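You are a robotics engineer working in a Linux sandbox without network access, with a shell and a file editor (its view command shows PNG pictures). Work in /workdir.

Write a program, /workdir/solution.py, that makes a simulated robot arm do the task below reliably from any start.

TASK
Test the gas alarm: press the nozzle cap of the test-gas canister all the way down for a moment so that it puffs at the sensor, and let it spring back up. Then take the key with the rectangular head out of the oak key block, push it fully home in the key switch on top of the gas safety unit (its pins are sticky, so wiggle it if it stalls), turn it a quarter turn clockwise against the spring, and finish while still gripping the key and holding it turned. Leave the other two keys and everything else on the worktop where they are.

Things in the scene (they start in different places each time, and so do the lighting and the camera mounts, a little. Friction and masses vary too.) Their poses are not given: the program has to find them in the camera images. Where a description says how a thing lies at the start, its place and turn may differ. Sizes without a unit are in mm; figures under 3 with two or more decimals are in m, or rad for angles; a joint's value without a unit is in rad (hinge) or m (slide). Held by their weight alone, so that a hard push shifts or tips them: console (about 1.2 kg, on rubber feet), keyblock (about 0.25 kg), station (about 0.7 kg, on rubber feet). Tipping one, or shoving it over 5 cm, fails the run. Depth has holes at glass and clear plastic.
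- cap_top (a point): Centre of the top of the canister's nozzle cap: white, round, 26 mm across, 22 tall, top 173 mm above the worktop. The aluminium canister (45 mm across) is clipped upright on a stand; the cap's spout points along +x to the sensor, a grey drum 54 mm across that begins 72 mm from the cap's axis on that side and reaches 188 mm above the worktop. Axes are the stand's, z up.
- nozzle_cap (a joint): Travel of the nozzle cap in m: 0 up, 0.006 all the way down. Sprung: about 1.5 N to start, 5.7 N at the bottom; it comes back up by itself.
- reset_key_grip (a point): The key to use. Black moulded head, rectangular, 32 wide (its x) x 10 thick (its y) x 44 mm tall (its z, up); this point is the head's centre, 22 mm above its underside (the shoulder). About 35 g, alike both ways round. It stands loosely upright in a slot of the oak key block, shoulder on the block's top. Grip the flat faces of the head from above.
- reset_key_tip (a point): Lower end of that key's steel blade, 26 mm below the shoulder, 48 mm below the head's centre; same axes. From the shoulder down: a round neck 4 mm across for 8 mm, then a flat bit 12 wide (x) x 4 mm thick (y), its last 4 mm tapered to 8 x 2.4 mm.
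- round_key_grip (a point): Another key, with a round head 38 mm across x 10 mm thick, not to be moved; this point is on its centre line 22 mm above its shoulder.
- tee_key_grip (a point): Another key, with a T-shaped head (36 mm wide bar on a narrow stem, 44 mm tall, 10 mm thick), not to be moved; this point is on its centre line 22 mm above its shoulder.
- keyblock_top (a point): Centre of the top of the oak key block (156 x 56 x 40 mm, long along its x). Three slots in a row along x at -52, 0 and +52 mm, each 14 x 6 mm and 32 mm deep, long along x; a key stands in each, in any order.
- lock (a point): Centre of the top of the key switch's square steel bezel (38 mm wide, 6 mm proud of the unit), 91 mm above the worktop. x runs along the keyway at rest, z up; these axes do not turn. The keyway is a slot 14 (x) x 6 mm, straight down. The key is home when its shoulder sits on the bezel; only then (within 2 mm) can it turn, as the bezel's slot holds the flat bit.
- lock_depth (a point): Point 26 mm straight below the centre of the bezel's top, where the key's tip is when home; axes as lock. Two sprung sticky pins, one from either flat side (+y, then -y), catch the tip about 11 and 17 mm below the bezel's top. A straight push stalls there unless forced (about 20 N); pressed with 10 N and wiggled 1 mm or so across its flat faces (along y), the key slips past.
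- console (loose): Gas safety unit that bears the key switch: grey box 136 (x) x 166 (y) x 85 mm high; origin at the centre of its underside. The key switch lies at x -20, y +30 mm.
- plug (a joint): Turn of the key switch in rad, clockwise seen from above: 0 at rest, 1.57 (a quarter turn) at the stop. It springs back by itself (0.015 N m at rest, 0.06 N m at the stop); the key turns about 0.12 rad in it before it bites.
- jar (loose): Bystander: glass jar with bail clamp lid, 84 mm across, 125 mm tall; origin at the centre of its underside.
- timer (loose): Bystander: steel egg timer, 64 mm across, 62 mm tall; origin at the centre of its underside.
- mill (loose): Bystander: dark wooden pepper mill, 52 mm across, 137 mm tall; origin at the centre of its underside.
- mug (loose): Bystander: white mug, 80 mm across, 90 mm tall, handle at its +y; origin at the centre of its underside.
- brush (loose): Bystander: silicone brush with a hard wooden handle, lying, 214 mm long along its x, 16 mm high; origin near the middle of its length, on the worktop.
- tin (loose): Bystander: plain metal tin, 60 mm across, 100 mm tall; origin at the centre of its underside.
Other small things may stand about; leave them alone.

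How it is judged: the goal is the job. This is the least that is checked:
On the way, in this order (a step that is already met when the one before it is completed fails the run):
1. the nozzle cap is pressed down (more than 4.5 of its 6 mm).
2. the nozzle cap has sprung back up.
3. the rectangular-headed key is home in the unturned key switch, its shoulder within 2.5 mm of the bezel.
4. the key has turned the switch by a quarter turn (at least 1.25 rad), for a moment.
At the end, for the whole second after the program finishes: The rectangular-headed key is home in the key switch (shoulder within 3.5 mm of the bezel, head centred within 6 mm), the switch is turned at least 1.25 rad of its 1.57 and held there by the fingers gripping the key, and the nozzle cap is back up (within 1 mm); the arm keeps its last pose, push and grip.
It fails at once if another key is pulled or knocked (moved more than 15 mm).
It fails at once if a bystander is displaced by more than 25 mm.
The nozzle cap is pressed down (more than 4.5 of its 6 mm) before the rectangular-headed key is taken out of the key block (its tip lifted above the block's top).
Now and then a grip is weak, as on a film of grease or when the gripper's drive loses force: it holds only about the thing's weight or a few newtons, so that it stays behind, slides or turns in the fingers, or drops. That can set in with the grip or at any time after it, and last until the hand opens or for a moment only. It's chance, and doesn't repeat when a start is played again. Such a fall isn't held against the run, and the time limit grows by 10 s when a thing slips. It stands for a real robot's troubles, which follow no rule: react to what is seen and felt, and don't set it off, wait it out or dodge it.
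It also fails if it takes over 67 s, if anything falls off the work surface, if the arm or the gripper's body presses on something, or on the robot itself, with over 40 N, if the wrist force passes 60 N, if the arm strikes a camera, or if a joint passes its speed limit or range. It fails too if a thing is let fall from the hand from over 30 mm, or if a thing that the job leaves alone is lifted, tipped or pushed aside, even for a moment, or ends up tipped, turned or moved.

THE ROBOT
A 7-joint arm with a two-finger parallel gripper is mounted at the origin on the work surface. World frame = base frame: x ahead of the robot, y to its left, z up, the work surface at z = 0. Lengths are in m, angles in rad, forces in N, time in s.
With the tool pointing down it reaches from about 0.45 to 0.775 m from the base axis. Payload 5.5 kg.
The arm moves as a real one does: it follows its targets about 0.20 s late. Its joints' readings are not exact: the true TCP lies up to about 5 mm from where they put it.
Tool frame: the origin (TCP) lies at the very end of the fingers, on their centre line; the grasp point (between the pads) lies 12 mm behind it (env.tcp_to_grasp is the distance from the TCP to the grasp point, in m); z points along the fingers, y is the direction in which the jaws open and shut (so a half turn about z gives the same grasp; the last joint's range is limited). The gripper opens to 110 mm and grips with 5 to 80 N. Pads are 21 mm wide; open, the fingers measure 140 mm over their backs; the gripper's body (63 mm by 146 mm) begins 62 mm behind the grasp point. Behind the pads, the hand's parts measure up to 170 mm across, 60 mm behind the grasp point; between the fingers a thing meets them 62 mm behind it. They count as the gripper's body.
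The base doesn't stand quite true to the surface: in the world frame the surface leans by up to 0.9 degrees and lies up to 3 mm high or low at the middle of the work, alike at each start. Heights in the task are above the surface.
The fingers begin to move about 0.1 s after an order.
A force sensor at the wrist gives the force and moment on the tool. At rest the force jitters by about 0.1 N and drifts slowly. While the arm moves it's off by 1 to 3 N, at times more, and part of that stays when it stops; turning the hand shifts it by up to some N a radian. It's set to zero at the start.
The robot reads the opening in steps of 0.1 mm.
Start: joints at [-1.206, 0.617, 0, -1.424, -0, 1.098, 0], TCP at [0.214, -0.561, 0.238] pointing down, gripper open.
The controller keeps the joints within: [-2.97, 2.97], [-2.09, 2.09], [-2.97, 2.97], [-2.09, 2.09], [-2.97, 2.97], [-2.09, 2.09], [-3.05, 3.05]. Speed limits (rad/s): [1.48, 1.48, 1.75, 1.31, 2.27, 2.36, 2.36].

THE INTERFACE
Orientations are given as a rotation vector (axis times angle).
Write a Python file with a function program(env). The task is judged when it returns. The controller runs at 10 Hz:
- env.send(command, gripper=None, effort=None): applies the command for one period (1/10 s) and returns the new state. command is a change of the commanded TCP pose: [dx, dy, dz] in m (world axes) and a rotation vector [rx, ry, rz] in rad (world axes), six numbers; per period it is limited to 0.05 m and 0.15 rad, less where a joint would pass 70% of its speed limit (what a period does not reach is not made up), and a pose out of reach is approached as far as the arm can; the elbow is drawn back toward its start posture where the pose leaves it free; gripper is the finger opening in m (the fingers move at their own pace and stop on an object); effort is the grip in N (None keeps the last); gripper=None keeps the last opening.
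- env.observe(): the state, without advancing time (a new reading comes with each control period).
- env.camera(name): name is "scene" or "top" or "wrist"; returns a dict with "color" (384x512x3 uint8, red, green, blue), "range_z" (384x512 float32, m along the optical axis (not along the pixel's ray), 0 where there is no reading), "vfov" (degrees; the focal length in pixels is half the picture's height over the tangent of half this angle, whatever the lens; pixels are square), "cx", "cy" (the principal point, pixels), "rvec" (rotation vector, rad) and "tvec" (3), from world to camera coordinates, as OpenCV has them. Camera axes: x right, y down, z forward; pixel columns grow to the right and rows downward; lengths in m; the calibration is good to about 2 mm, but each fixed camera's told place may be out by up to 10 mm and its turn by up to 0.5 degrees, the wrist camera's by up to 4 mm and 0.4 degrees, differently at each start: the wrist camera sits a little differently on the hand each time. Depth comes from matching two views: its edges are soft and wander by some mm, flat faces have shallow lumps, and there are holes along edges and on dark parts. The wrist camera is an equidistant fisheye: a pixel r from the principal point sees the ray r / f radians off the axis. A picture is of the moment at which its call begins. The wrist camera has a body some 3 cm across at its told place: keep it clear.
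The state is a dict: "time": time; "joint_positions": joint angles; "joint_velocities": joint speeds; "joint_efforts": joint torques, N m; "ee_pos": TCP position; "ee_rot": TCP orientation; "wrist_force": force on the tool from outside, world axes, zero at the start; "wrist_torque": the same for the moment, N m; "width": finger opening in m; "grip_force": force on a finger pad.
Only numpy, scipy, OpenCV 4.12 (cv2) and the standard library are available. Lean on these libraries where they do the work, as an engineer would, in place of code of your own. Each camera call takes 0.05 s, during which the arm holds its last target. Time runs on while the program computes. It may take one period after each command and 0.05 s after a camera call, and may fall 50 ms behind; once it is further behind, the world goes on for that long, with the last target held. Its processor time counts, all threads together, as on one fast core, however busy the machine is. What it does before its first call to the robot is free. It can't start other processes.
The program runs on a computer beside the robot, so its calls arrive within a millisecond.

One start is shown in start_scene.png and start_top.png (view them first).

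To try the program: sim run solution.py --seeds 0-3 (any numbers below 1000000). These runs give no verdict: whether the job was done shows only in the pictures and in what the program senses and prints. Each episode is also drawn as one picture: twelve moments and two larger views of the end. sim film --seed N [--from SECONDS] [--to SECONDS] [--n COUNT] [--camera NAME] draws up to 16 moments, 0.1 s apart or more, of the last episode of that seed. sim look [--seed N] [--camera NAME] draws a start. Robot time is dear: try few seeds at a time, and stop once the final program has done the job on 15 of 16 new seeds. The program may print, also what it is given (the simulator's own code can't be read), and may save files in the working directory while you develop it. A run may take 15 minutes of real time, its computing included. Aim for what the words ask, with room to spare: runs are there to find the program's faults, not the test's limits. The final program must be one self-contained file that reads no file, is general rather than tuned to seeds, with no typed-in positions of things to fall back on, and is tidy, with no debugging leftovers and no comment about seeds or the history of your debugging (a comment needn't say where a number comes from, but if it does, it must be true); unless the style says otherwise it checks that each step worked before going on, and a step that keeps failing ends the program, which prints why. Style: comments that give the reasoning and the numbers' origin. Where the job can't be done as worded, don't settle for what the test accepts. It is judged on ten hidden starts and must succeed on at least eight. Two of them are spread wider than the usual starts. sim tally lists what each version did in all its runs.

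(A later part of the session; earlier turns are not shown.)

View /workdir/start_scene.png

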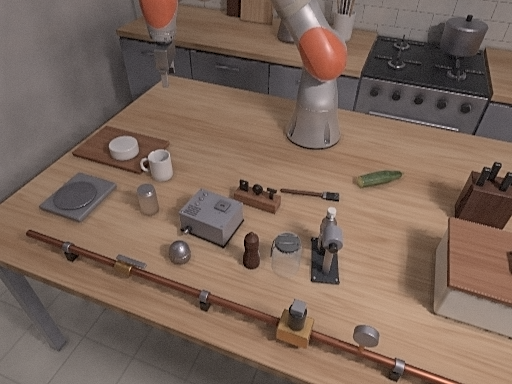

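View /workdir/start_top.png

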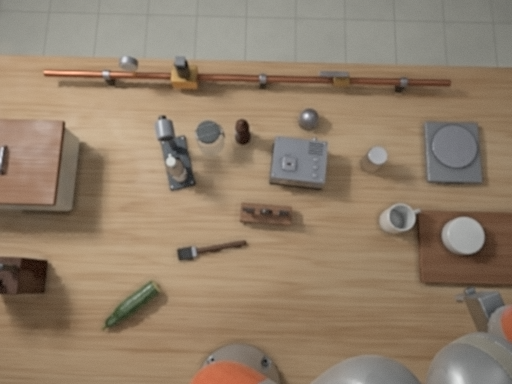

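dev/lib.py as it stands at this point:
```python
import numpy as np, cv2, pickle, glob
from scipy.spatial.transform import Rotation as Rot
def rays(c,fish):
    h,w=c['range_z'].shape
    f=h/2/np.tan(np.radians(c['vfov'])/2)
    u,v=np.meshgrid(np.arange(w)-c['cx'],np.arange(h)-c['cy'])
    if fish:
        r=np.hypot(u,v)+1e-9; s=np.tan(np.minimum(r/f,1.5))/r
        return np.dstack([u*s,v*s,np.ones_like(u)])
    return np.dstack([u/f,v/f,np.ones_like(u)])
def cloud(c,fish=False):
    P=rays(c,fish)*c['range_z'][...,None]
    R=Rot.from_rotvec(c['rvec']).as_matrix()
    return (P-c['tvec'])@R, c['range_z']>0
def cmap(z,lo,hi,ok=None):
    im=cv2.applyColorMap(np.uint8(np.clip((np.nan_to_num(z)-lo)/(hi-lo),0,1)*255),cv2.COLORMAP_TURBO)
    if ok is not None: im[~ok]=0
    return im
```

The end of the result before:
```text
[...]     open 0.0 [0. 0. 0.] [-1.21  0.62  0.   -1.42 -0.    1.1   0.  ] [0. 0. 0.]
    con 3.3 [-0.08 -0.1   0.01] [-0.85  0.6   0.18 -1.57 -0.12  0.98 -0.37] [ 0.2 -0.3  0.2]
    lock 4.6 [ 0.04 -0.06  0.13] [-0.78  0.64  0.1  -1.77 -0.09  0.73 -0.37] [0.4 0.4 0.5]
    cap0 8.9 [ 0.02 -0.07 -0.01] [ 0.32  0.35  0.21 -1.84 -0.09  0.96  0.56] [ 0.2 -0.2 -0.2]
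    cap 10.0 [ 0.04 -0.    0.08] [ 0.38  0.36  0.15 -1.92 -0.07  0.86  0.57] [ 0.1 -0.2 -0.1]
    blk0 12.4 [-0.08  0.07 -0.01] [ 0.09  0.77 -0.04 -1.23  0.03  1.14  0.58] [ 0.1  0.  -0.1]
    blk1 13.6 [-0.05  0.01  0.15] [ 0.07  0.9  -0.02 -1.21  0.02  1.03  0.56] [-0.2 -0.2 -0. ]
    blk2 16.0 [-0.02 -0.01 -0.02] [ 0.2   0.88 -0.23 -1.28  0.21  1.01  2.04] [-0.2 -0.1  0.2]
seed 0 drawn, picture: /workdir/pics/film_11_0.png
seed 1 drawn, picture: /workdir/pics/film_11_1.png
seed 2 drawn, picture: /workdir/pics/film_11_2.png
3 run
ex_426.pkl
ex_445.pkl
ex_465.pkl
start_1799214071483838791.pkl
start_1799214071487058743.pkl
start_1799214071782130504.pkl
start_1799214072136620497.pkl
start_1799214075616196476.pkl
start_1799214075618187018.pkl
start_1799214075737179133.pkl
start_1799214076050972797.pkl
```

```bash
cd /workdir; cat > dev/v2.py <<'E'
from lib import *
for k,f in enumerate(sorted(glob.glob('data/ex_*'))):
    D=pickle.load(open(f,'rb')); r=[]
    for n in ['con','lock','cap0','cap','blk0','blk1','blk2','open']:
        c=D[n][0];P,ok=cloud(c,True)
        r.append(np.hstack([c['color'][...,::-1],cmap(P[...,2],-0.01,0.2 if 'cap' in n else 0.12,ok)]))
    cv2.imwrite('pics/e%d.png'%k,np.hstack([np.vstack(r[:4]),np.vstack(r[4:])]))
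E
python3 dev/v2.py
```

View /workdir/pics/e0.png

View /workdir/pics/e2.png

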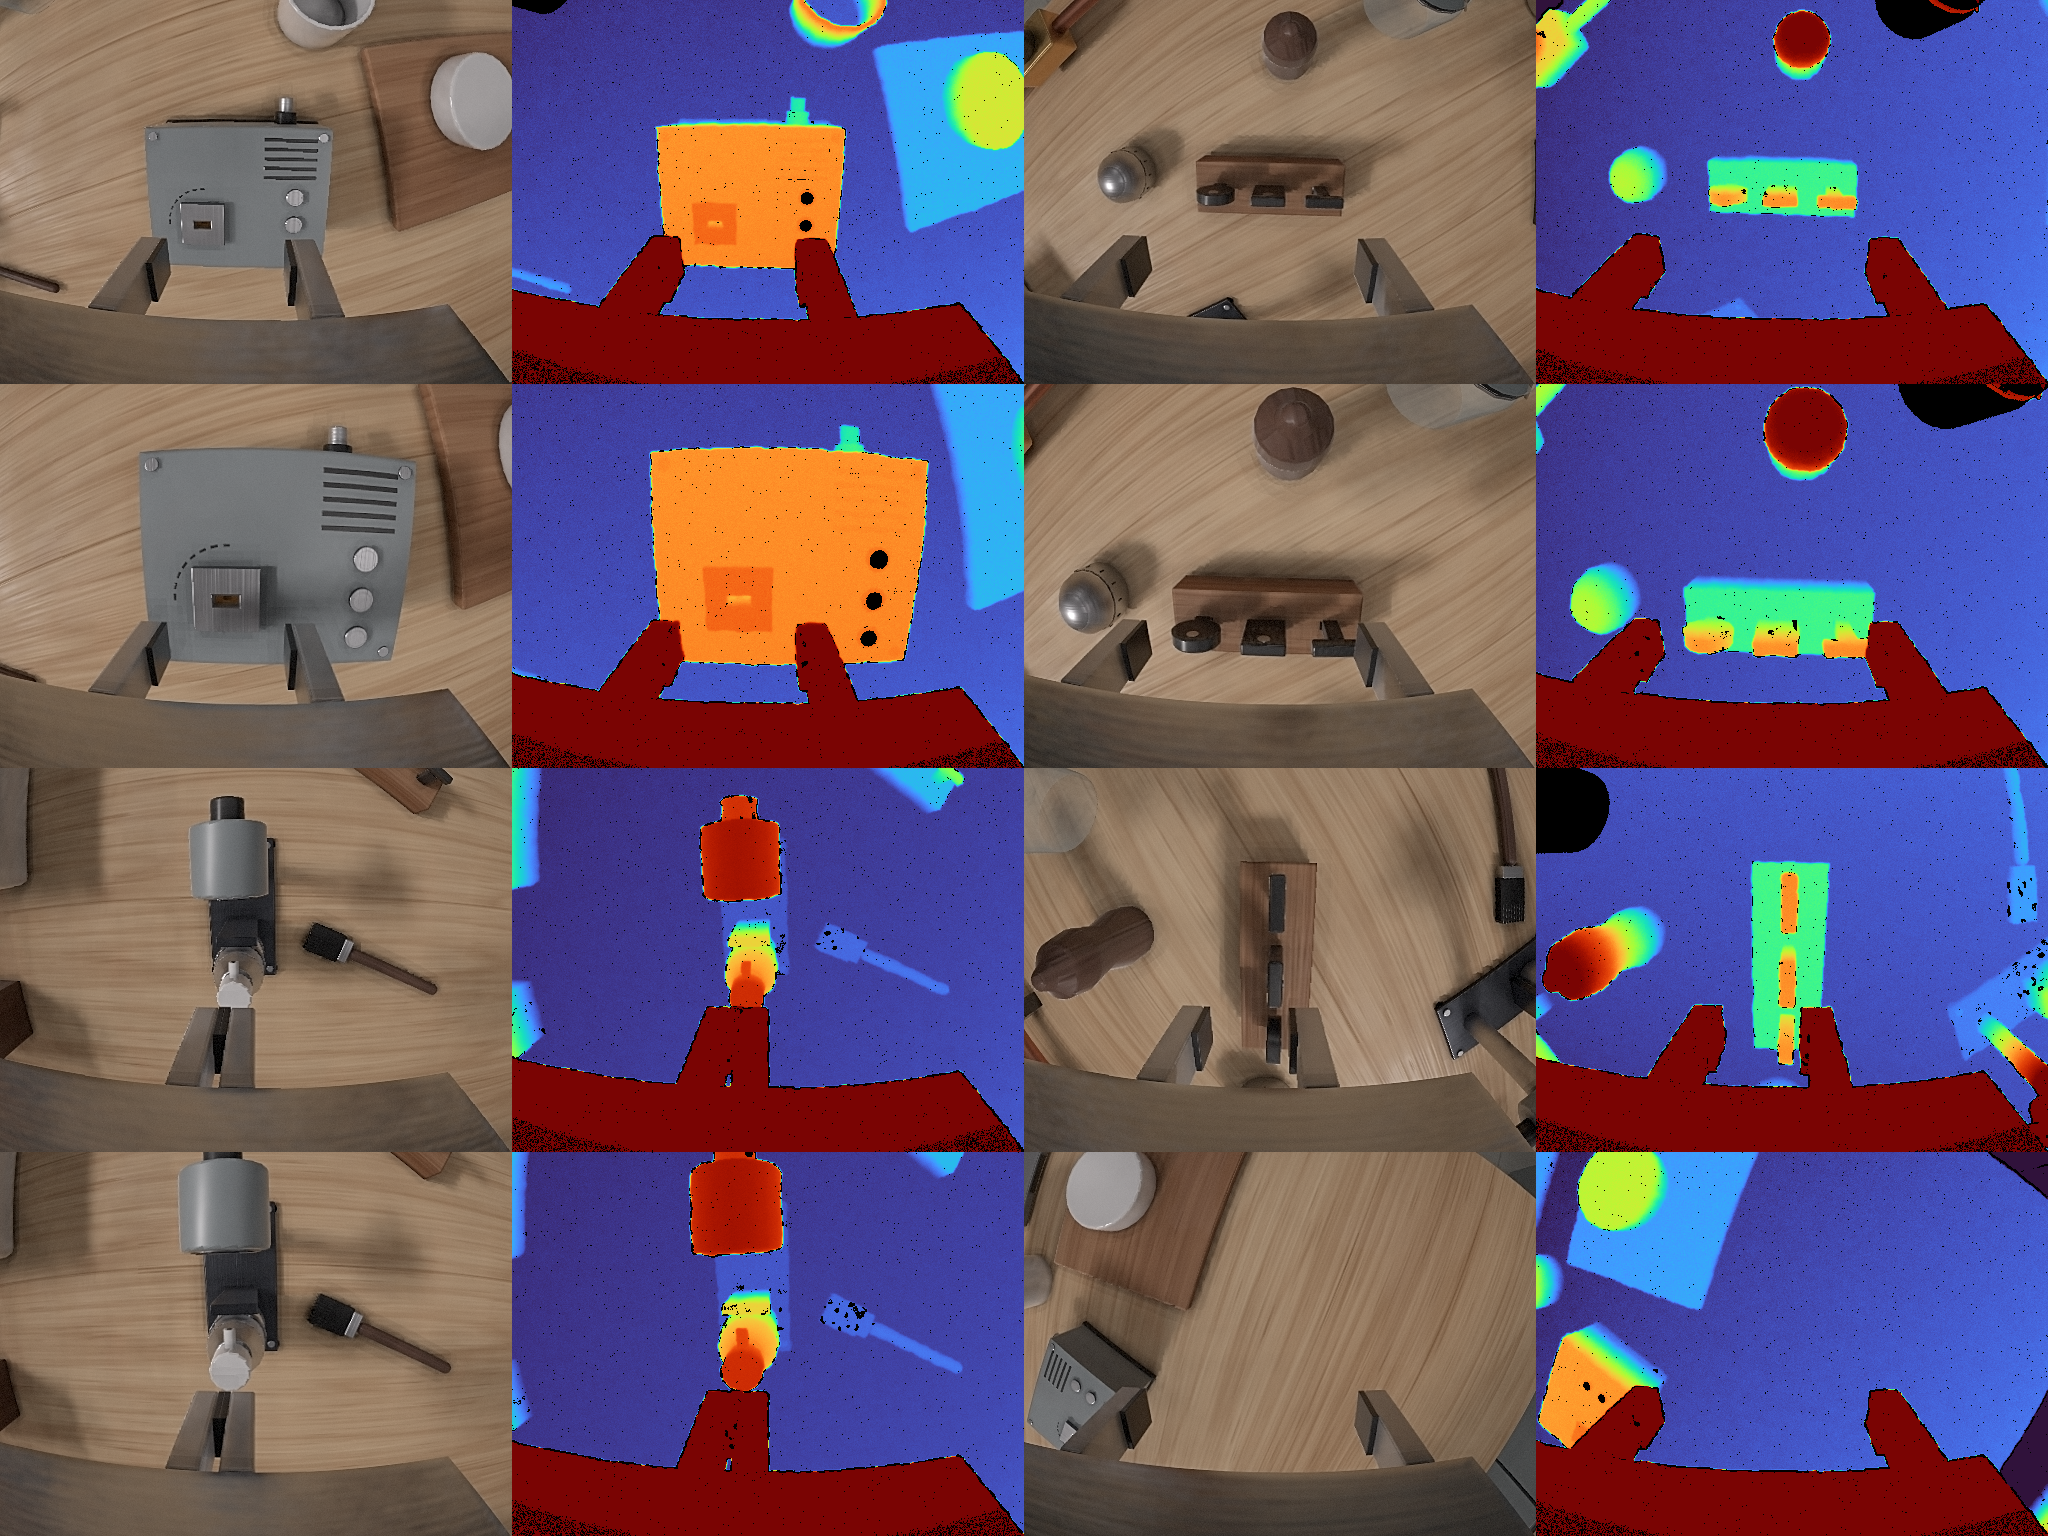

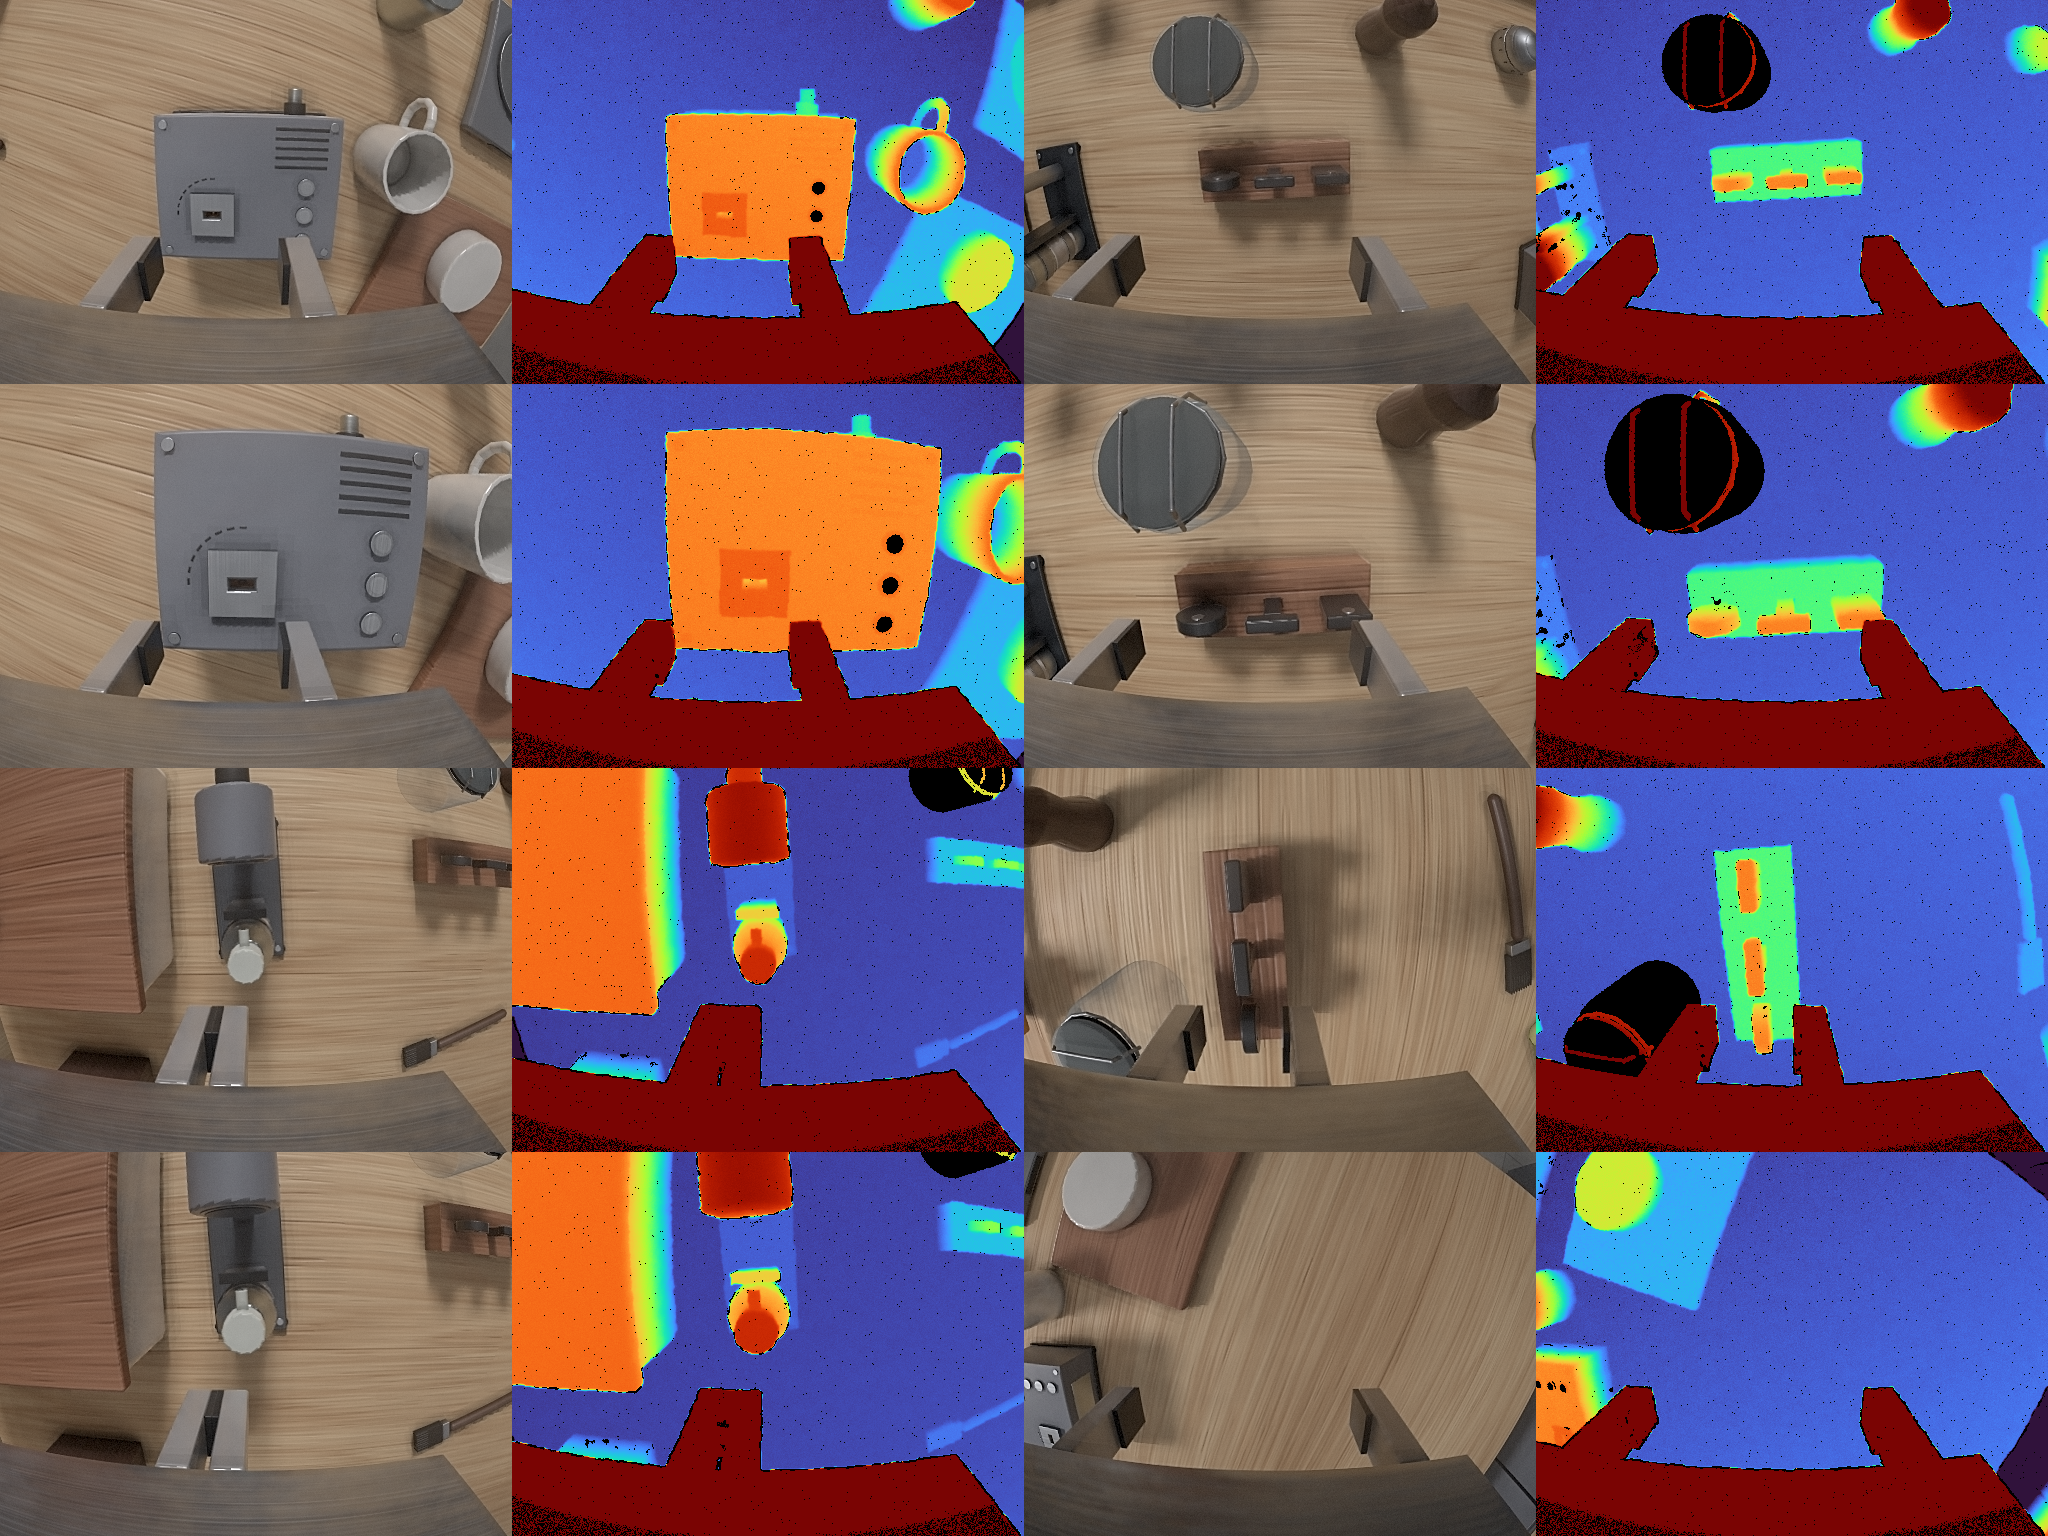

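```bash
cd /workdir; cat > dev/v3.py <<'E'
from lib import *
def toolcloud(c,s):
    P,ok=cloud(c,True); return (P-s['ee_pos'])@Rot.from_rotvec(s['ee_rot']).as_matrix(),ok
def scat(a,b,col,ra,rb,sc):
    im=np.full((int((rb[1]-rb[0])*sc),int((ra[1]-ra[0])*sc),3),255,np.uint8)
    for t in np.arange(np.ceil(ra[0]/10)*10,ra[1],10): im[:,int((t-ra[0])*sc)]=200 if t else 100
    for t in np.arange(np.ceil(rb[0]/10)*10,rb[1],10): im[int((t-rb[0])*sc)]=200 if t else 100
    for x,y,c in zip(a,b,col): cv2.circle(im,(int((x-ra[0])*sc),int((y-rb[0])*sc)),1,tuple(int(v) for v in c),-1)
    return im
if __name__=='__main__':
  rows=[]
  for k,f in enumerate(sorted(glob.glob('data/ex_*'))):
    D=pickle.load(open(f,'rb')); r=[]
    for n in ['con','cap0']:
        c,s=D[n];T,ok=toolcloud(c,s);T=T*1e3
        m=ok&(T[...,2]<10)&(T[...,2]>-60);Q=T[m];col=c['color'][m][:,::-1]
        print(n,s['width'])
        r+=[scat(Q[:,1],Q[:,2],cmap(Q[:,0][None],-20,15)[0],(-60,60),(-60,10),5),scat(Q[:,0],Q[:,2],col,(-30,30),(-60,10),5)]
    rows.append(np.hstack(r))
  cv2.imwrite('pics/a.png',np.vstack(rows))
  rows=[]
  for k,f in enumerate(sorted(glob.glob('data/ex_*'))):
    D=pickle.load(open(f,'rb'))
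    z=lambda n,y,x:cv2.resize(D[n][0]['color'][y:y+110,x:x+170,::-1],None,fx=4,fy=4,interpolation=cv2.INTER_CUBIC)
    rows.append(np.hstack([z('lock',150,150),z('con',200,80),z('blk1',180,160)]))
  cv2.imwrite('pics/b.png',np.vstack(rows))
E
python3 dev/v3.py
```

View /workdir/pics/a.png

View /workdir/pics/b.png

```text
con 0.059976
cap0 0.000441
con 0.059976
cap0 0.000441
con 0.059976
cap0 0.000441
```

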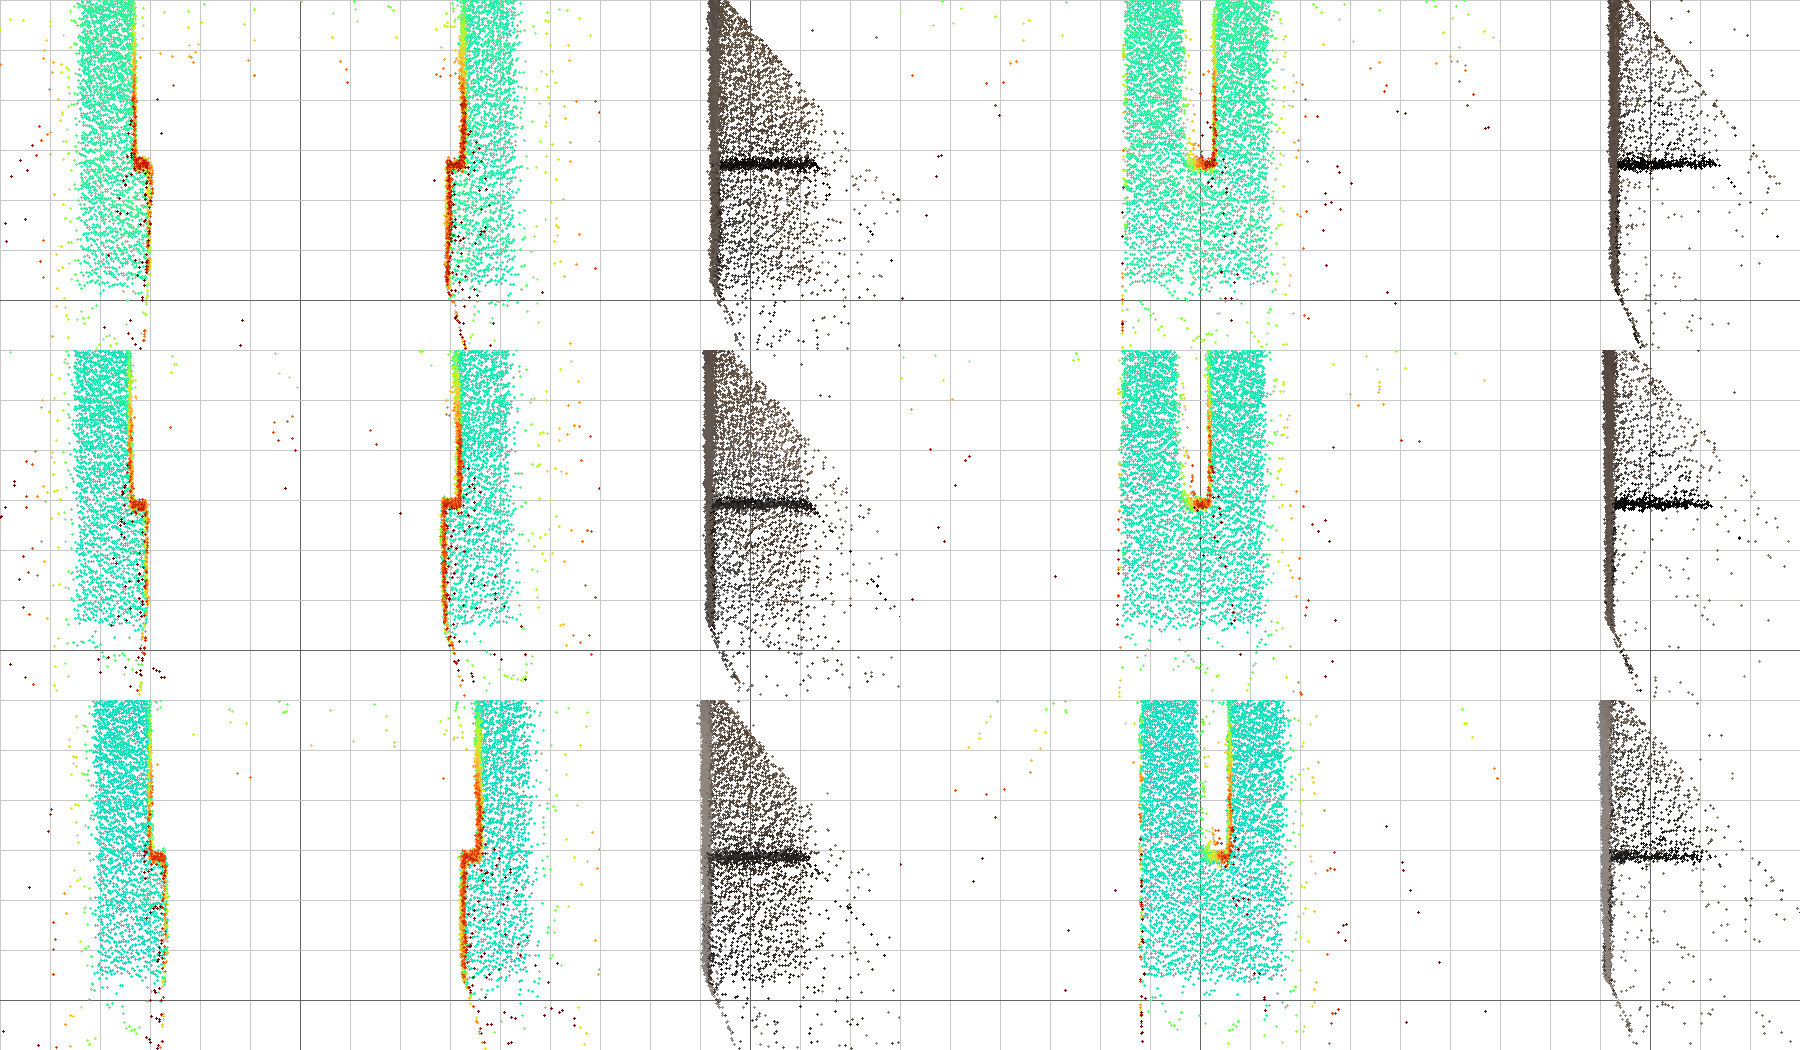

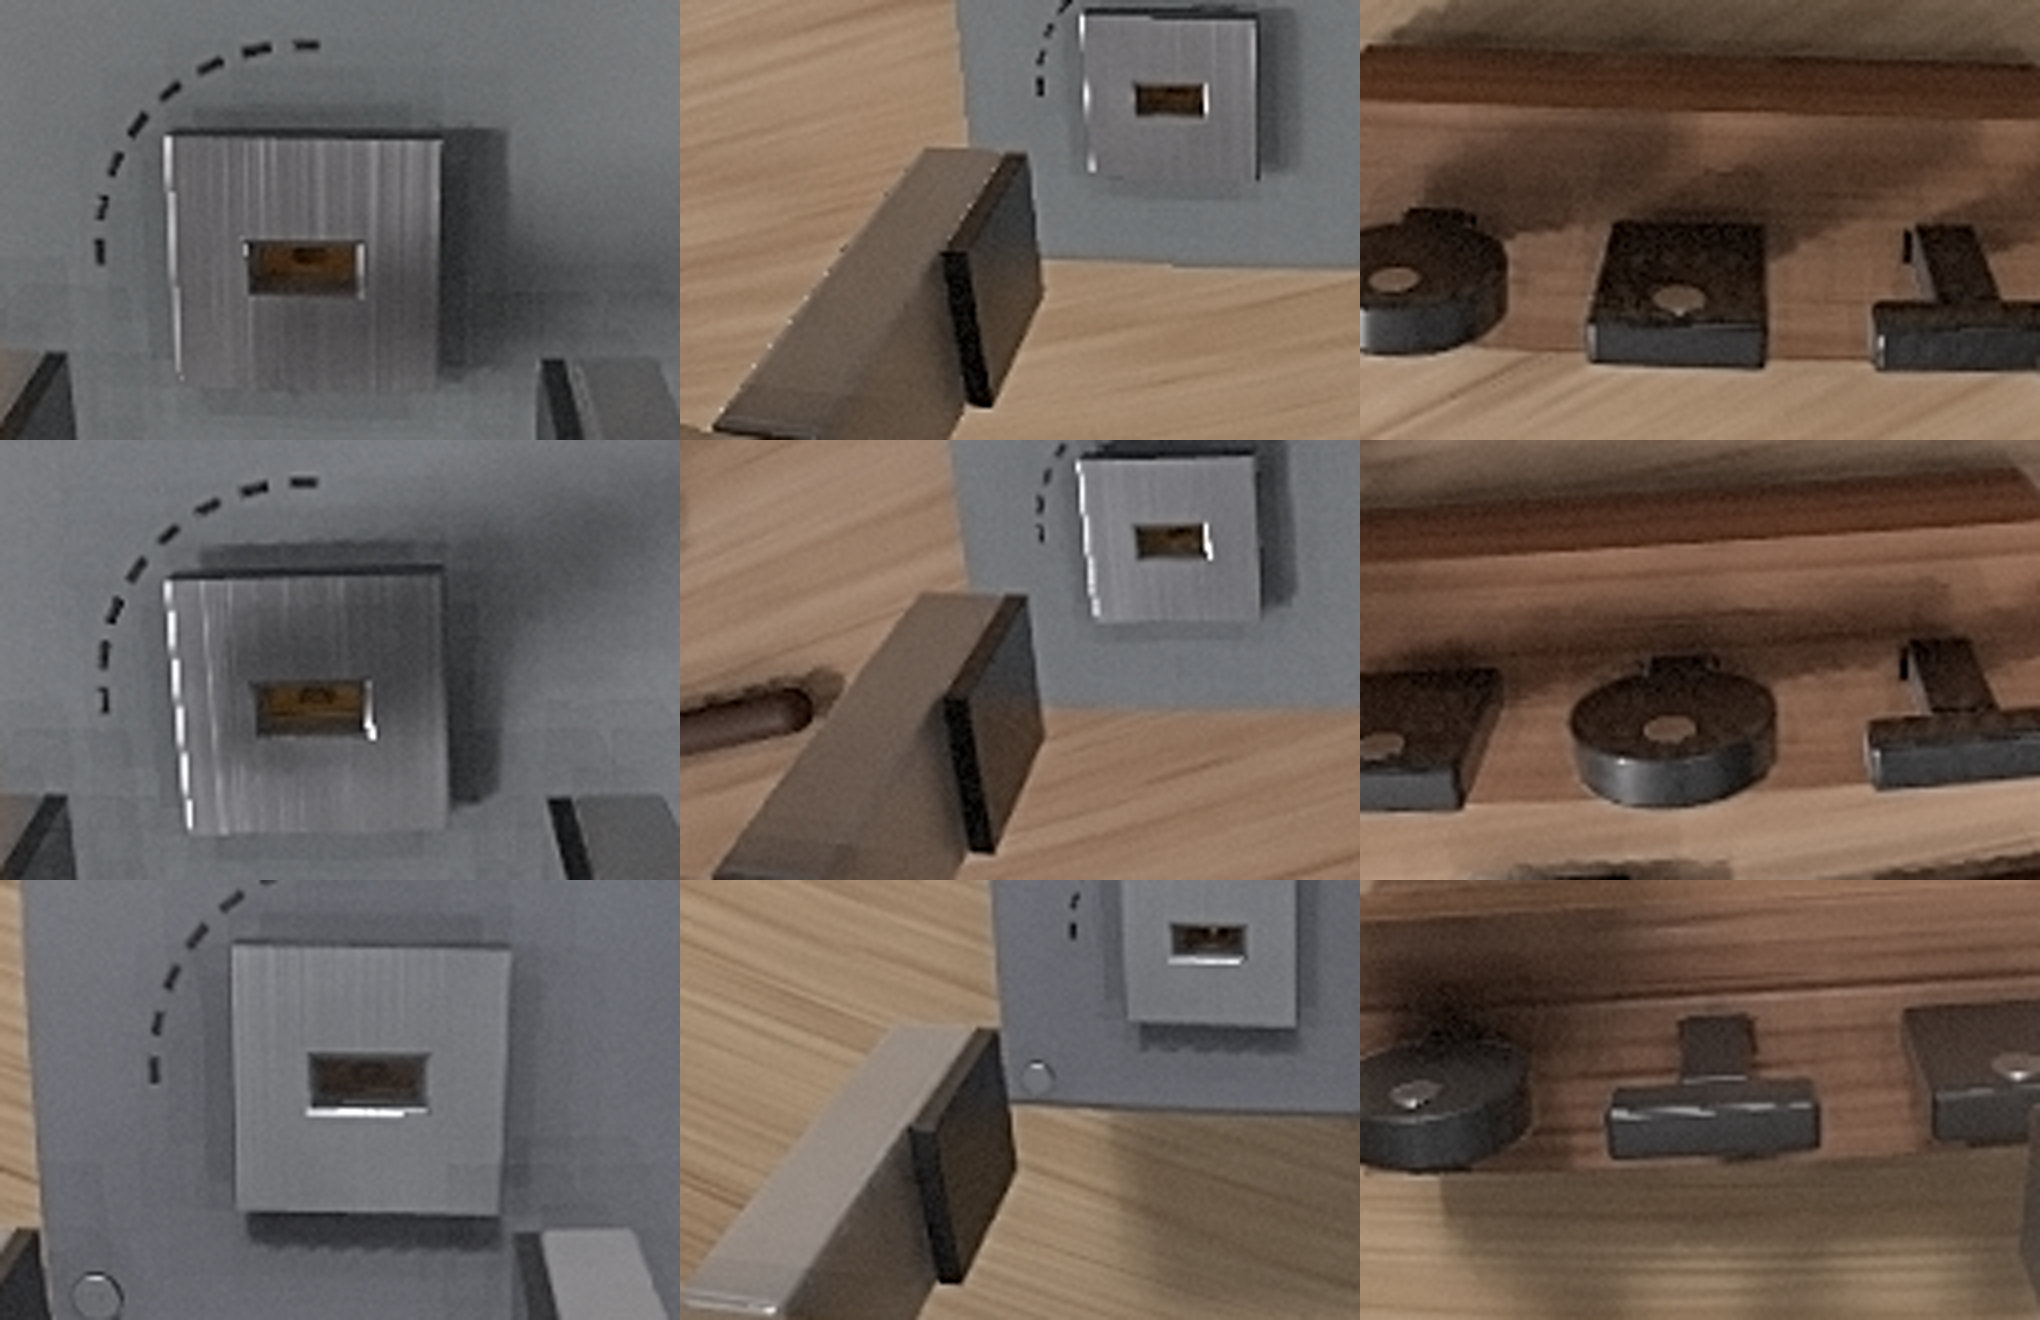

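```bash
cd /workdir; cat > dev/p1.py <<'E'
"""Test the gas alarm, then put the rectangular-headed key in the key switch and hold it turned.

The fixed top camera gives rough places. Everything that needs a millimetre is measured with the
wrist camera, close up and relative to the fingers, so that neither the error of its mount nor
that of the joint readings matters. Contacts are made by feel and then checked by sight.
Lengths are in m, angles in rad, forces in N. Sizes of things are those of the task description.
"""
from itertools import permutations

import cv2
import numpy as np
from scipy import ndimage
from scipy.optimize import least_squares
from scipy.spatial.transform import Rotation

MM = 0.001
UP = np.array([0.0, 0.0, 1.0])

CAP_HEIGHT, CAP_TRAVEL = 173 * MM, 6 * MM
BLOCK_HEIGHT, BLOCK_HALF, SLOT_PITCH = 40 * MM, (78 * MM, 28 * MM), 52 * MM
CONSOLE_HEIGHT, CONSOLE_HALF, BEZEL_PROUD = 85 * MM, (68 * MM, 83 * MM), 6 * MM
HEAD_WIDTH, HEAD_THICK, HEAD_TALL, BLADE = 32 * MM, 10 * MM, 44 * MM, 26 * MM
PAD_WIDTH = 21 * MM
PAD_LENGTH = 25 * MM  # the pads end at the TCP and their middle is 12.5 mm behind it


class Failure(Exception):
    """A step cannot be done; the message says why."""


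# ---------------------------------------------------------------- geometry

def heading(yaw):
    return np.array([np.cos(yaw), np.sin(yaw), 0.0])


def about_z(yaw):
    return Rotation.from_euler("z", yaw).as_matrix()


def nearest(angle, reference, period=np.pi):
    """The equivalent of `angle`, modulo `period`, that is closest to `reference`."""
    return angle + period * np.round((reference - angle) / period)


def fit_plane(points, tolerances):
    """(a, b, c) of z = a x + b y + c, dropping outliers with a shrinking tolerance."""
    rows = np.c_[points[:, :2], np.ones(len(points))]
    plane = np.array([0.0, 0.0, np.median(points[:, 2])])
    for tolerance in tolerances:
        near = np.abs(points[:, 2] - rows @ plane) < tolerance
        plane = np.linalg.lstsq(rows[near], points[near, 2], rcond=None)[0]
    return plane


def above(plane, points):
    return points[..., 2] - points[..., :2] @ plane[:2] - plane[2]


def box(half_x, half_y):
    return lambda x, y: (np.abs(x) < half_x) & (np.abs(y) < half_y)


def disc(radius, centre_x=0.0):
    return lambda x, y: np.hypot(x - centre_x, y) < radius


def without(shape, hole):
    return lambda x, y: shape(x, y) & ~hole(x, y)


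def grid(half_x, half_y, cell):
    """Coordinates (x, y) of a grid centred on zero; x runs along the first index."""
    nx, ny = round(half_x / cell), round(half_y / cell)
    return np.meshgrid(np.arange(-nx, nx + 1) * cell, np.arange(-ny, ny + 1) * cell, indexing="ij")


def match(layers, yaws, half, cell, allowed=None):
    """Best (score, index, yaw) of a turned template on maps with square cells.

    A layer is (map, shape, weight): it scores the weight times the map's mean under the shape.
    """
    gx, gy = grid(half, half, cell)
    maps = [image.astype(np.float32) for image, _, _ in layers]
    best = (-np.inf, None, None)
    for yaw in yaws:
        x, y = gx * np.cos(yaw) + gy * np.sin(yaw), gy * np.cos(yaw) - gx * np.sin(yaw)
        score = 0.0
        for image, (_, shape, weight) in zip(maps, layers):
            kernel = shape(x, y).astype(np.float32)
            score = score + cv2.filter2D(image, -1, kernel * (weight / kernel.sum()),
                                         borderType=cv2.BORDER_CONSTANT)
        if allowed is not None:
            score = np.where(allowed, score, -np.inf)
        index = np.unravel_index(score.argmax(), score.shape)
        if score[index] > best[0]:
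            best = (float(score[index]), index, yaw)
    return best


# ---------------------------------------------------------------- cameras

class View:
    """One picture, with its depth as world points (NaN where there is no reading)."""

    rays = {}

    def __init__(self, env, name, mount_error=np.zeros(3)):
        state = env.observe()
        shot = env.camera(name)
        self.tcp = np.array(state["ee_pos"])
        self.tool = Rotation.from_rotvec(state["ee_rot"]).as_matrix()
        self.width = state["width"]
        self.color = shot["color"]
        depth = shot["range_z"]
        self.focal = depth.shape[0] / 2 / np.tan(np.radians(shot["vfov"]) / 2)
        self.centre = np.array([shot["cx"], shot["cy"]])
        self.turn = Rotation.from_rotvec(shot["rvec"]).as_matrix()
        self.origin = -self.turn.T @ shot["tvec"] - self.tool @ mount_error
        if name not in View.rays:
            v, u = np.indices(depth.shape)
            xy = (np.dstack([u, v]) - self.centre) / self.focal
            if name == "wrist":  # equidistant fisheye
                angle = np.linalg.norm(xy, axis=2, keepdims=True) + 1e-9
                xy *= np.tan(angle) / angle
            View.rays[name] = np.dstack([xy, np.ones(depth.shape)])
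        self.image = (View.rays[name] * np.where(depth > 0, depth, np.nan)[..., None]) @ self.turn
        self.image += self.origin
        self.points = self.image[depth > 0]

    def in_tool(self, points):
        return (points - self.tcp) @ self.tool

    def around(self, place, radius, half_height):
        """The points in an upright cylinder about `place`."""
        points = self.points[np.abs(self.points[:, 2] - place[2]) < half_height]
        return points[np.linalg.norm(points[:, :2] - place[:2], axis=1) < radius]

    def sample(self, places):
        """Colour and measured point that the wrist camera shows toward each place of a grid."""
        ray = (places - self.origin) @ self.turn.T
        radius = np.linalg.norm(ray[..., :2], axis=-1, keepdims=True) + 1e-9
        pixel = self.centre + ray[..., :2] / radius * self.focal * np.arctan2(radius, ray[..., 2:])
        pixel = pixel.astype(np.float32)
        color = cv2.remap(self.color, pixel, None, cv2.INTER_LINEAR)
        seen = cv2.remap(self.image, pixel, None, cv2.INTER_NEAREST, borderValue=[np.nan] * 3)
        return color.astype(np.float32), seen


def flat_grid(centre, yaw, half_x, half_y, cell):
    x, y = grid(half_x, half_y, cell)
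    return centre + x[..., None] * heading(yaw) + y[..., None] * heading(yaw + np.pi / 2)


class Worktop:
    """Height map from the top camera: rough places (to some 15 mm) and obstacles."""

    CELL = 4 * MM  # a little more than a pixel of that camera on the worktop

    def __init__(self, env):
        points = View(env, "top").points
        reach = np.hypot(points[:, 0], points[:, 1])
        bare = (reach > 0.3) & (reach < 0.8) & (points[:, 0] > 0.25) & (np.abs(points[:, 2]) < 0.04)
        self.plane = fit_plane(points[bare][::5], (20 * MM, 8 * MM, 4 * MM))
        self.cells = flat_grid(np.array([0.53, 0.0, 0.0]), 0.0, 0.36, 0.7, self.CELL)
        height = above(self.plane, points)
        index = np.round((points[:, :2] - self.cells[0, 0, :2]) / self.CELL).astype(int)
        # Nothing on the worktop is 0.22 m tall: what is higher is the arm.
        keep = (index >= 0).all(1) & (index < self.cells.shape[:2]).all(1) & (height < 0.22)
        self.height = np.full(self.cells.shape[:2], -1, np.float32)
        np.maximum.at(self.height, tuple(index[keep].T), height[keep])
        self.height = np.where(self.height < -0.5, cv2.medianBlur(self.height, 3), self.height)
        reach = np.linalg.norm(self.cells, axis=2)
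        self.in_reach = (reach > 0.36) & (reach < 0.86)

    def band(self, low, high=1.0):
        return (self.height > low) & (self.height < high)

    def find(self, what, layers, yaws, half, height, least):
        score, index, yaw = match(layers, np.radians(yaws), half, self.CELL, self.in_reach)
        if score < least:
            raise Failure(f"the {what} is not in the top view (match {score:.2f})")
        return self.cells[index] + height * UP, yaw

    # Each template asks for the thing's heights inside its outline and for lower ground around
    # it. A thing in plain view scores close to the sum of the positive weights.

    def console(self):
        return self.find("gas safety unit", [
            (self.band(0.071, 0.099), box(0.066, 0.081), 1.0),
            (self.band(0.06), without(box(0.086, 0.101), box(0.072, 0.087)), -1.0),
        ], range(-90, 90, 6), 0.136, CONSOLE_HEIGHT, 0.6)

    def block(self):
        return self.find("key block", [
            (self.band(0.028, 0.09), box(0.076, 0.026), 1.0),
            (self.band(0.025), without(box(0.098, 0.048), box(0.084, 0.034)), -1.0),
            (self.band(0.05, 0.09), box(0.07, 0.006), 0.5),
            (self.band(0.055), without(box(0.076, 0.028), box(0.076, 0.016)), -0.5),
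        ], range(-90, 90, 6), 0.112, BLOCK_HEIGHT, 0.9)

    def cap(self):
        return self.find("nozzle cap", [
            (self.band(0.15, 0.185), disc(0.012), 1.0),
            (self.band(0.165, 0.2), disc(0.02, 0.097), 1.0),  # the sensor drum
            (self.band(0.14), without(disc(0.055), disc(0.03)), -2.0),
        ], range(-180, 180, 15), 0.12, CAP_HEIGHT, 1.2)


# ---------------------------------------------------------------- close-up measurements

def mount_error(view):
    """How far (tool axes) the wrist camera shows the open, empty fingers from where they are."""
    x, y, z = view.in_tool(view.points).T
    finger = (np.abs(x) < 0.02) & (z > -0.045) & (z < -0.006)
    finger &= np.abs(np.abs(y) - view.width / 2) < 0.02
    if finger.sum() < 500:
        raise Failure("the wrist camera does not show the fingers")
    x, y, z = x[finger], y[finger], z[finger]
    # The faces toward the camera give x, the gripping faces y, the pads' upper ledges z.
    dx = np.median(x[x < np.percentile(x, 20) + 2 * MM]) + PAD_WIDTH / 2
    inner = np.abs(x - dx) < 7 * MM
    dy = np.mean([np.median(y[inner & (z > -0.02) & (side * y > 0)]) for side in (-1, 1)])
    recess = np.abs(y - dy) - view.width / 2  # the pads stand 3 mm proud of the fingers
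    dz = np.median(z[inner & (recess > 0.8 * MM) & (recess < 2.0 * MM)]) + PAD_LENGTH
    return np.array([dx, dy, dz])


def measure_cap(view, rough):
    """Centre of the top of the nozzle cap."""
    points = view.around(rough, 35 * MM, 15 * MM)
    if len(points) < 300:
        raise Failure("the wrist camera does not show the nozzle cap")
    top = np.median(points[points[:, 2] > np.percentile(points[:, 2], 90) - 2 * MM, 2])
    places = flat_grid(np.r_[rough[:2], top], 0.0, 45 * MM, 45 * MM, MM)
    level = np.abs(view.sample(places)[1][..., 2] - top) < 2.5 * MM
    score, index, _ = match([(level, disc(13 * MM), 1.0),
                             (level, without(disc(18 * MM), disc(13 * MM)), -1.0)], [0.0], 18 * MM, MM)
    if score < 0.5:
        raise Failure(f"the nozzle cap has no round top in the wrist view (match {score:.2f})")
    centre = places[index]
    return np.r_[centre[:2], np.median(view.around(centre, 9 * MM, 3 * MM)[:, 2])]


def measure_block(view, rough, rough_yaw):
    """Centre of the key block's top and the heading of its row of slots."""
    points = view.around(rough, 70 * MM, 12 * MM)
    if len(points) < 1000:
        raise Failure("the wrist camera does not show the key block")
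    top = np.median(points[:, 2])
    places = flat_grid(np.r_[rough[:2], top], rough_yaw, 110 * MM, 60 * MM, MM)
    rise = view.sample(places)[1][..., 2] - top
    # Keys and fingers hide parts of the block, so only its top and the lower ground get a vote.
    vote = (np.abs(rise) < 3 * MM).astype(float) - (rise < -3 * MM)
    score, index, yaw = match([(vote, box(*BLOCK_HALF), 1.0),
                               (vote, without(box(82 * MM, 32 * MM), box(*BLOCK_HALF)), -0.25)],
                              np.radians(np.arange(-8, 8.1, 1.0)), 88 * MM, MM)
    if score < 0.5:
        raise Failure(f"the key block's outline is unclear in the wrist view (match {score:.2f})")
    return places[index], rough_yaw + yaw


def rectangular_slot(view, block, yaw):
    """Which slot (-1, 0, 1) holds the rectangular head, and by what margin; needs a side view."""
    along, across = heading(yaw), heading(yaw + np.pi / 2)
    across = across * np.sign((view.origin - block) @ across)
    x, z = grid(22 * MM, 17 * MM, MM)
    z = z + 26 * MM  # from 9 mm above the shoulder, where depth tells a head from the block
    outlines = [np.abs(x) < HEAD_WIDTH / 2,
                np.hypot(x, z - 25 * MM) < 19 * MM,
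                np.abs(x) < np.where(z > 33 * MM, 18 * MM, 6 * MM)]
    misfit = np.zeros((3, 3))
    for slot in (-1, 0, 1):
        foot = block + slot * SLOT_PITCH * along + HEAD_THICK / 2 * across
        face = foot + x[..., None] * along + z[..., None] * UP
        behind = (view.sample(face)[1] - face) @ -across
        known = behind > -6 * MM  # neither a hole nor hidden by a finger
        solid = behind < 2.5 * MM
        for shape, outline in enumerate(outlines):
            # A key has 1 mm of play in its slot and the block's place is good to about 1 mm.
            misfit[slot + 1, shape] = min(((np.roll(outline, shift, 0) != solid) & known).mean()
                                          for shift in range(-2, 3))
    cost = [min(misfit[order, range(3)].sum() for order in permutations(range(3)) if order[0] == slot)
            for slot in range(3)]
    return int(np.argmin(cost)) - 1, np.sort(cost)[1] - min(cost)


def measure_lock(view, console):
    """Centre of the keyway's mouth, its heading, and the upward normal of the unit's top."""
    points = view.around(console, 65 * MM, 15 * MM)
    if len(points) < 3000:
        raise Failure("the wrist camera does not show the gas safety unit")
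    plane = fit_plane(points[::3], (4 * MM, 2 * MM, 1.2 * MM))
    normal = np.r_[-plane[:2], 1.0] / np.linalg.norm(np.r_[plane[:2], 1.0])

    def bezel_level(centre, half, cell):
        places = flat_grid(centre, 0.0, half, half, cell)
        places[..., 2] += BEZEL_PROUD - above(plane, places)
        return places

    places = bezel_level(console, 75 * MM, MM)
    raised = np.abs(above(plane, view.sample(places)[1]) - BEZEL_PROUD) < 2.5 * MM
    score, index, yaw = match([(raised, box(19 * MM, 19 * MM), 1.0),
                               (raised, without(box(23 * MM, 23 * MM), box(19 * MM, 19 * MM)), -1.0)],
                              np.radians(np.arange(0, 90, 2.0)), 33 * MM, MM)
    if score < 0.6:
        raise Failure(f"the key switch's bezel is not in the wrist view (match {score:.2f})")

    # Depth edges wander, so the slot itself is found by colour. Its shadow and its brass are
    # both darker in blue than the steel; glints on its rim are clipped off.
    cell = 0.2 * MM
    places = bezel_level(places[index], 13 * MM, cell)
    blue = view.sample(places)[0][..., 2]
    dark = np.clip((0.9 - blue / np.median(blue)) / 0.3, 0, 1)
    x, y = grid(13 * MM, 13 * MM, cell)
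    slot = box(7.3 * MM, 3.3 * MM)  # 14 x 6 mm and its bevelled rim
    score, index, slot_yaw = match([(dark, slot, 1.0), (dark, without(box(9 * MM, 5 * MM), slot), -1.0)],
                                   [yaw, yaw + np.pi / 2], 11 * MM, cell, np.hypot(x, y) < 2.5 * MM)
    if score < 0.3:
        raise Failure(f"the keyway is not in the wrist view (match {score:.2f})")
    return places[index], slot_yaw, normal
E
cat > dev/t1.py <<'E'
from p1 import *
import p1,pickle,glob,time
np.set_printoptions(precision=2,suppress=True,linewidth=200)
class E:
    def __init__(s,c,st): s.c=c;s.st=st
    def observe(s): return s.st
    def camera(s,n): return s.c
m0=p1.match
def m(*a,**k):
    r=m0(*a,**k); print('[%.2f]'%r[0],end=' '); return r
p1.match=m
for f in sorted(glob.glob('data/start*')):
    d=pickle.load(open(f,'rb')); print(mount_error(View(E(d['wrist'],d['s']),'wrist'))*1e3)
for f in sorted(glob.glob('data/ex_*')):
    D=pickle.load(open(f,'rb')); print(f)
    t=time.process_time()
    W=Worktop(E(D['top'],D['open'][1])); con=W.console();blk=W.block();cap=W.cap(); print(time.process_time()-t)
    for n in ['open','con','lock','blk0','blk1','blk2']: print(n,mount_error(View(E(*D[n]),'wrist'))*1e3)
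    e=mount_error(View(E(*D['con']),'wrist'))
    V=lambda n:View(E(*D[n]),'wrist',e)
    for n in ['con','lock']:
        t=time.process_time();p,y,nn=measure_lock(V(n),con[0]);print(n,p*1e3,np.degrees(y),np.degrees(nn[:2]),round(time.process_time()-t,2))
    for n in ['cap']:
        t=time.process_time();p=measure_cap(V(n),cap[0]);print(n,p*1e3,(p-cap[0])*1e3,round(time.process_time()-t,2))
    for n in ['blk0','blk1','blk2']:
        t=time.process_time();p,y=measure_block(V(n),*blk);print(n,p*1e3,np.degrees(y),rectangular_slot(V(n),p,y),round(time.process_time()-t,2))
E
python3 dev/t1.py
```

```text
[ 1.91  3.1  -4.33]
[ 3.51 -0.09 -2.05]
[ 0.32  0.3  -4.36]
[ 2.55 -0.93 -4.17]
[-2.46 -0.64 -1.19]
[ 0.45 -0.82 -6.06]
[-0.49  0.34 -0.07]
[ 0.69  1.49 -3.43]
data/ex_426.pkl
[0.97] [1.37] [1.96] 1.108159696
open [ 3.49 -0.25 -2.05]
con [ 3.48 -0.28 -2.12]
lock [ 3.43 -0.32 -2.22]
blk0 [ 3.53 -0.17 -2.01]
blk1 [ 3.56 -0.22 -2.26]
blk2 [ 3.44 -0.25 -2.03]
[0.82] [0.72] con [ 407.   -337.     89.51] 74.0 [0.82 0.13] 0.45
[0.86] [0.64] lock [ 408.6  -336.4    89.88] 74.0 [0.79 0.06] 0.14
[0.87] cap [401.   218.   173.91] [-9.   -2.    0.91] 0.01
[0.86] blk0 [639.97  45.71  38.16] 58.99999999999999 (0, np.float64(0.07492063492063494)) 0.09
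[0.76] blk1 [641.47  48.3   38.46] 57.99999999999999 (0, np.float64(0.12825396825396826)) 0.09
[0.82] blk2 [640.61  48.8   38.94] 58.99999999999999 (-1, np.float64(0.015873015873015817)) 0.09
data/ex_445.pkl
[0.95] [1.37] [1.96] 0.7870573529999998
open [ 2.54 -0.88 -4.37]
con [ 2.47 -0.93 -4.24]
lock [ 2.4  -1.04 -4.29]
blk0 [ 2.49 -0.82 -4.17]
blk1 [ 2.51 -0.93 -4.21]
blk2 [ 2.37 -0.87 -4.24]
[0.83] [0.66] con [ 430.2  -243.4    90.75] 70.0 [ 0.75 -0.36] 0.44
[0.87] [0.67] lock [ 431.   -243.4    90.63] 72.0 [ 0.73 -0.38] 0.14
[0.89] cap [503.   244.   173.45] [-7.    0.    0.45] 0.01
[0.86] blk0 [490.64  57.17  39.69] 84.0 (1, np.float64(0.07555555555555554)) 0.09
[0.76] blk1 [491.64  57.07  39.93] 84.0 (1, np.float64(0.1085714285714286)) 0.09
[0.83] blk2 [490.64  57.17  40.21] 84.0 (1, np.float64(0.012698412698412653)) 0.09
data/ex_465.pkl
[0.93] [1.36] [1.90] 0.8057450700000004
open [ 1.98  3.1  -3.9 ]
con [ 1.84  2.83 -3.66]
lock [ 1.76  2.97 -3.63]
blk0 [ 1.9   3.05 -3.75]
blk1 [ 1.95  3.1  -4.05]
blk2 [ 1.76  2.89 -3.65]
[0.84] [0.79] con [ 441.6  -319.     90.17] 108.0 [ 0.95 -0.13] 0.44
[0.86] [0.70] lock [ 442.6  -318.2    89.86] 108.0 [ 0.93 -0.2 ] 0.13
[0.86] cap [544.   434.   173.98] [10.   -6.    0.98] 0.01
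[0.87] blk0 [635.  143.   39.2] -87.0 (1, np.float64(0.08825396825396825)) 0.09
[0.79] blk1 [635.   144.    39.31] -87.0 (1, np.float64(0.09841269841269845)) 0.09
[0.86] blk2 [635.  144.   39.7] -86.0 (1, np.float64(0.0215873015873016)) 0.09
```

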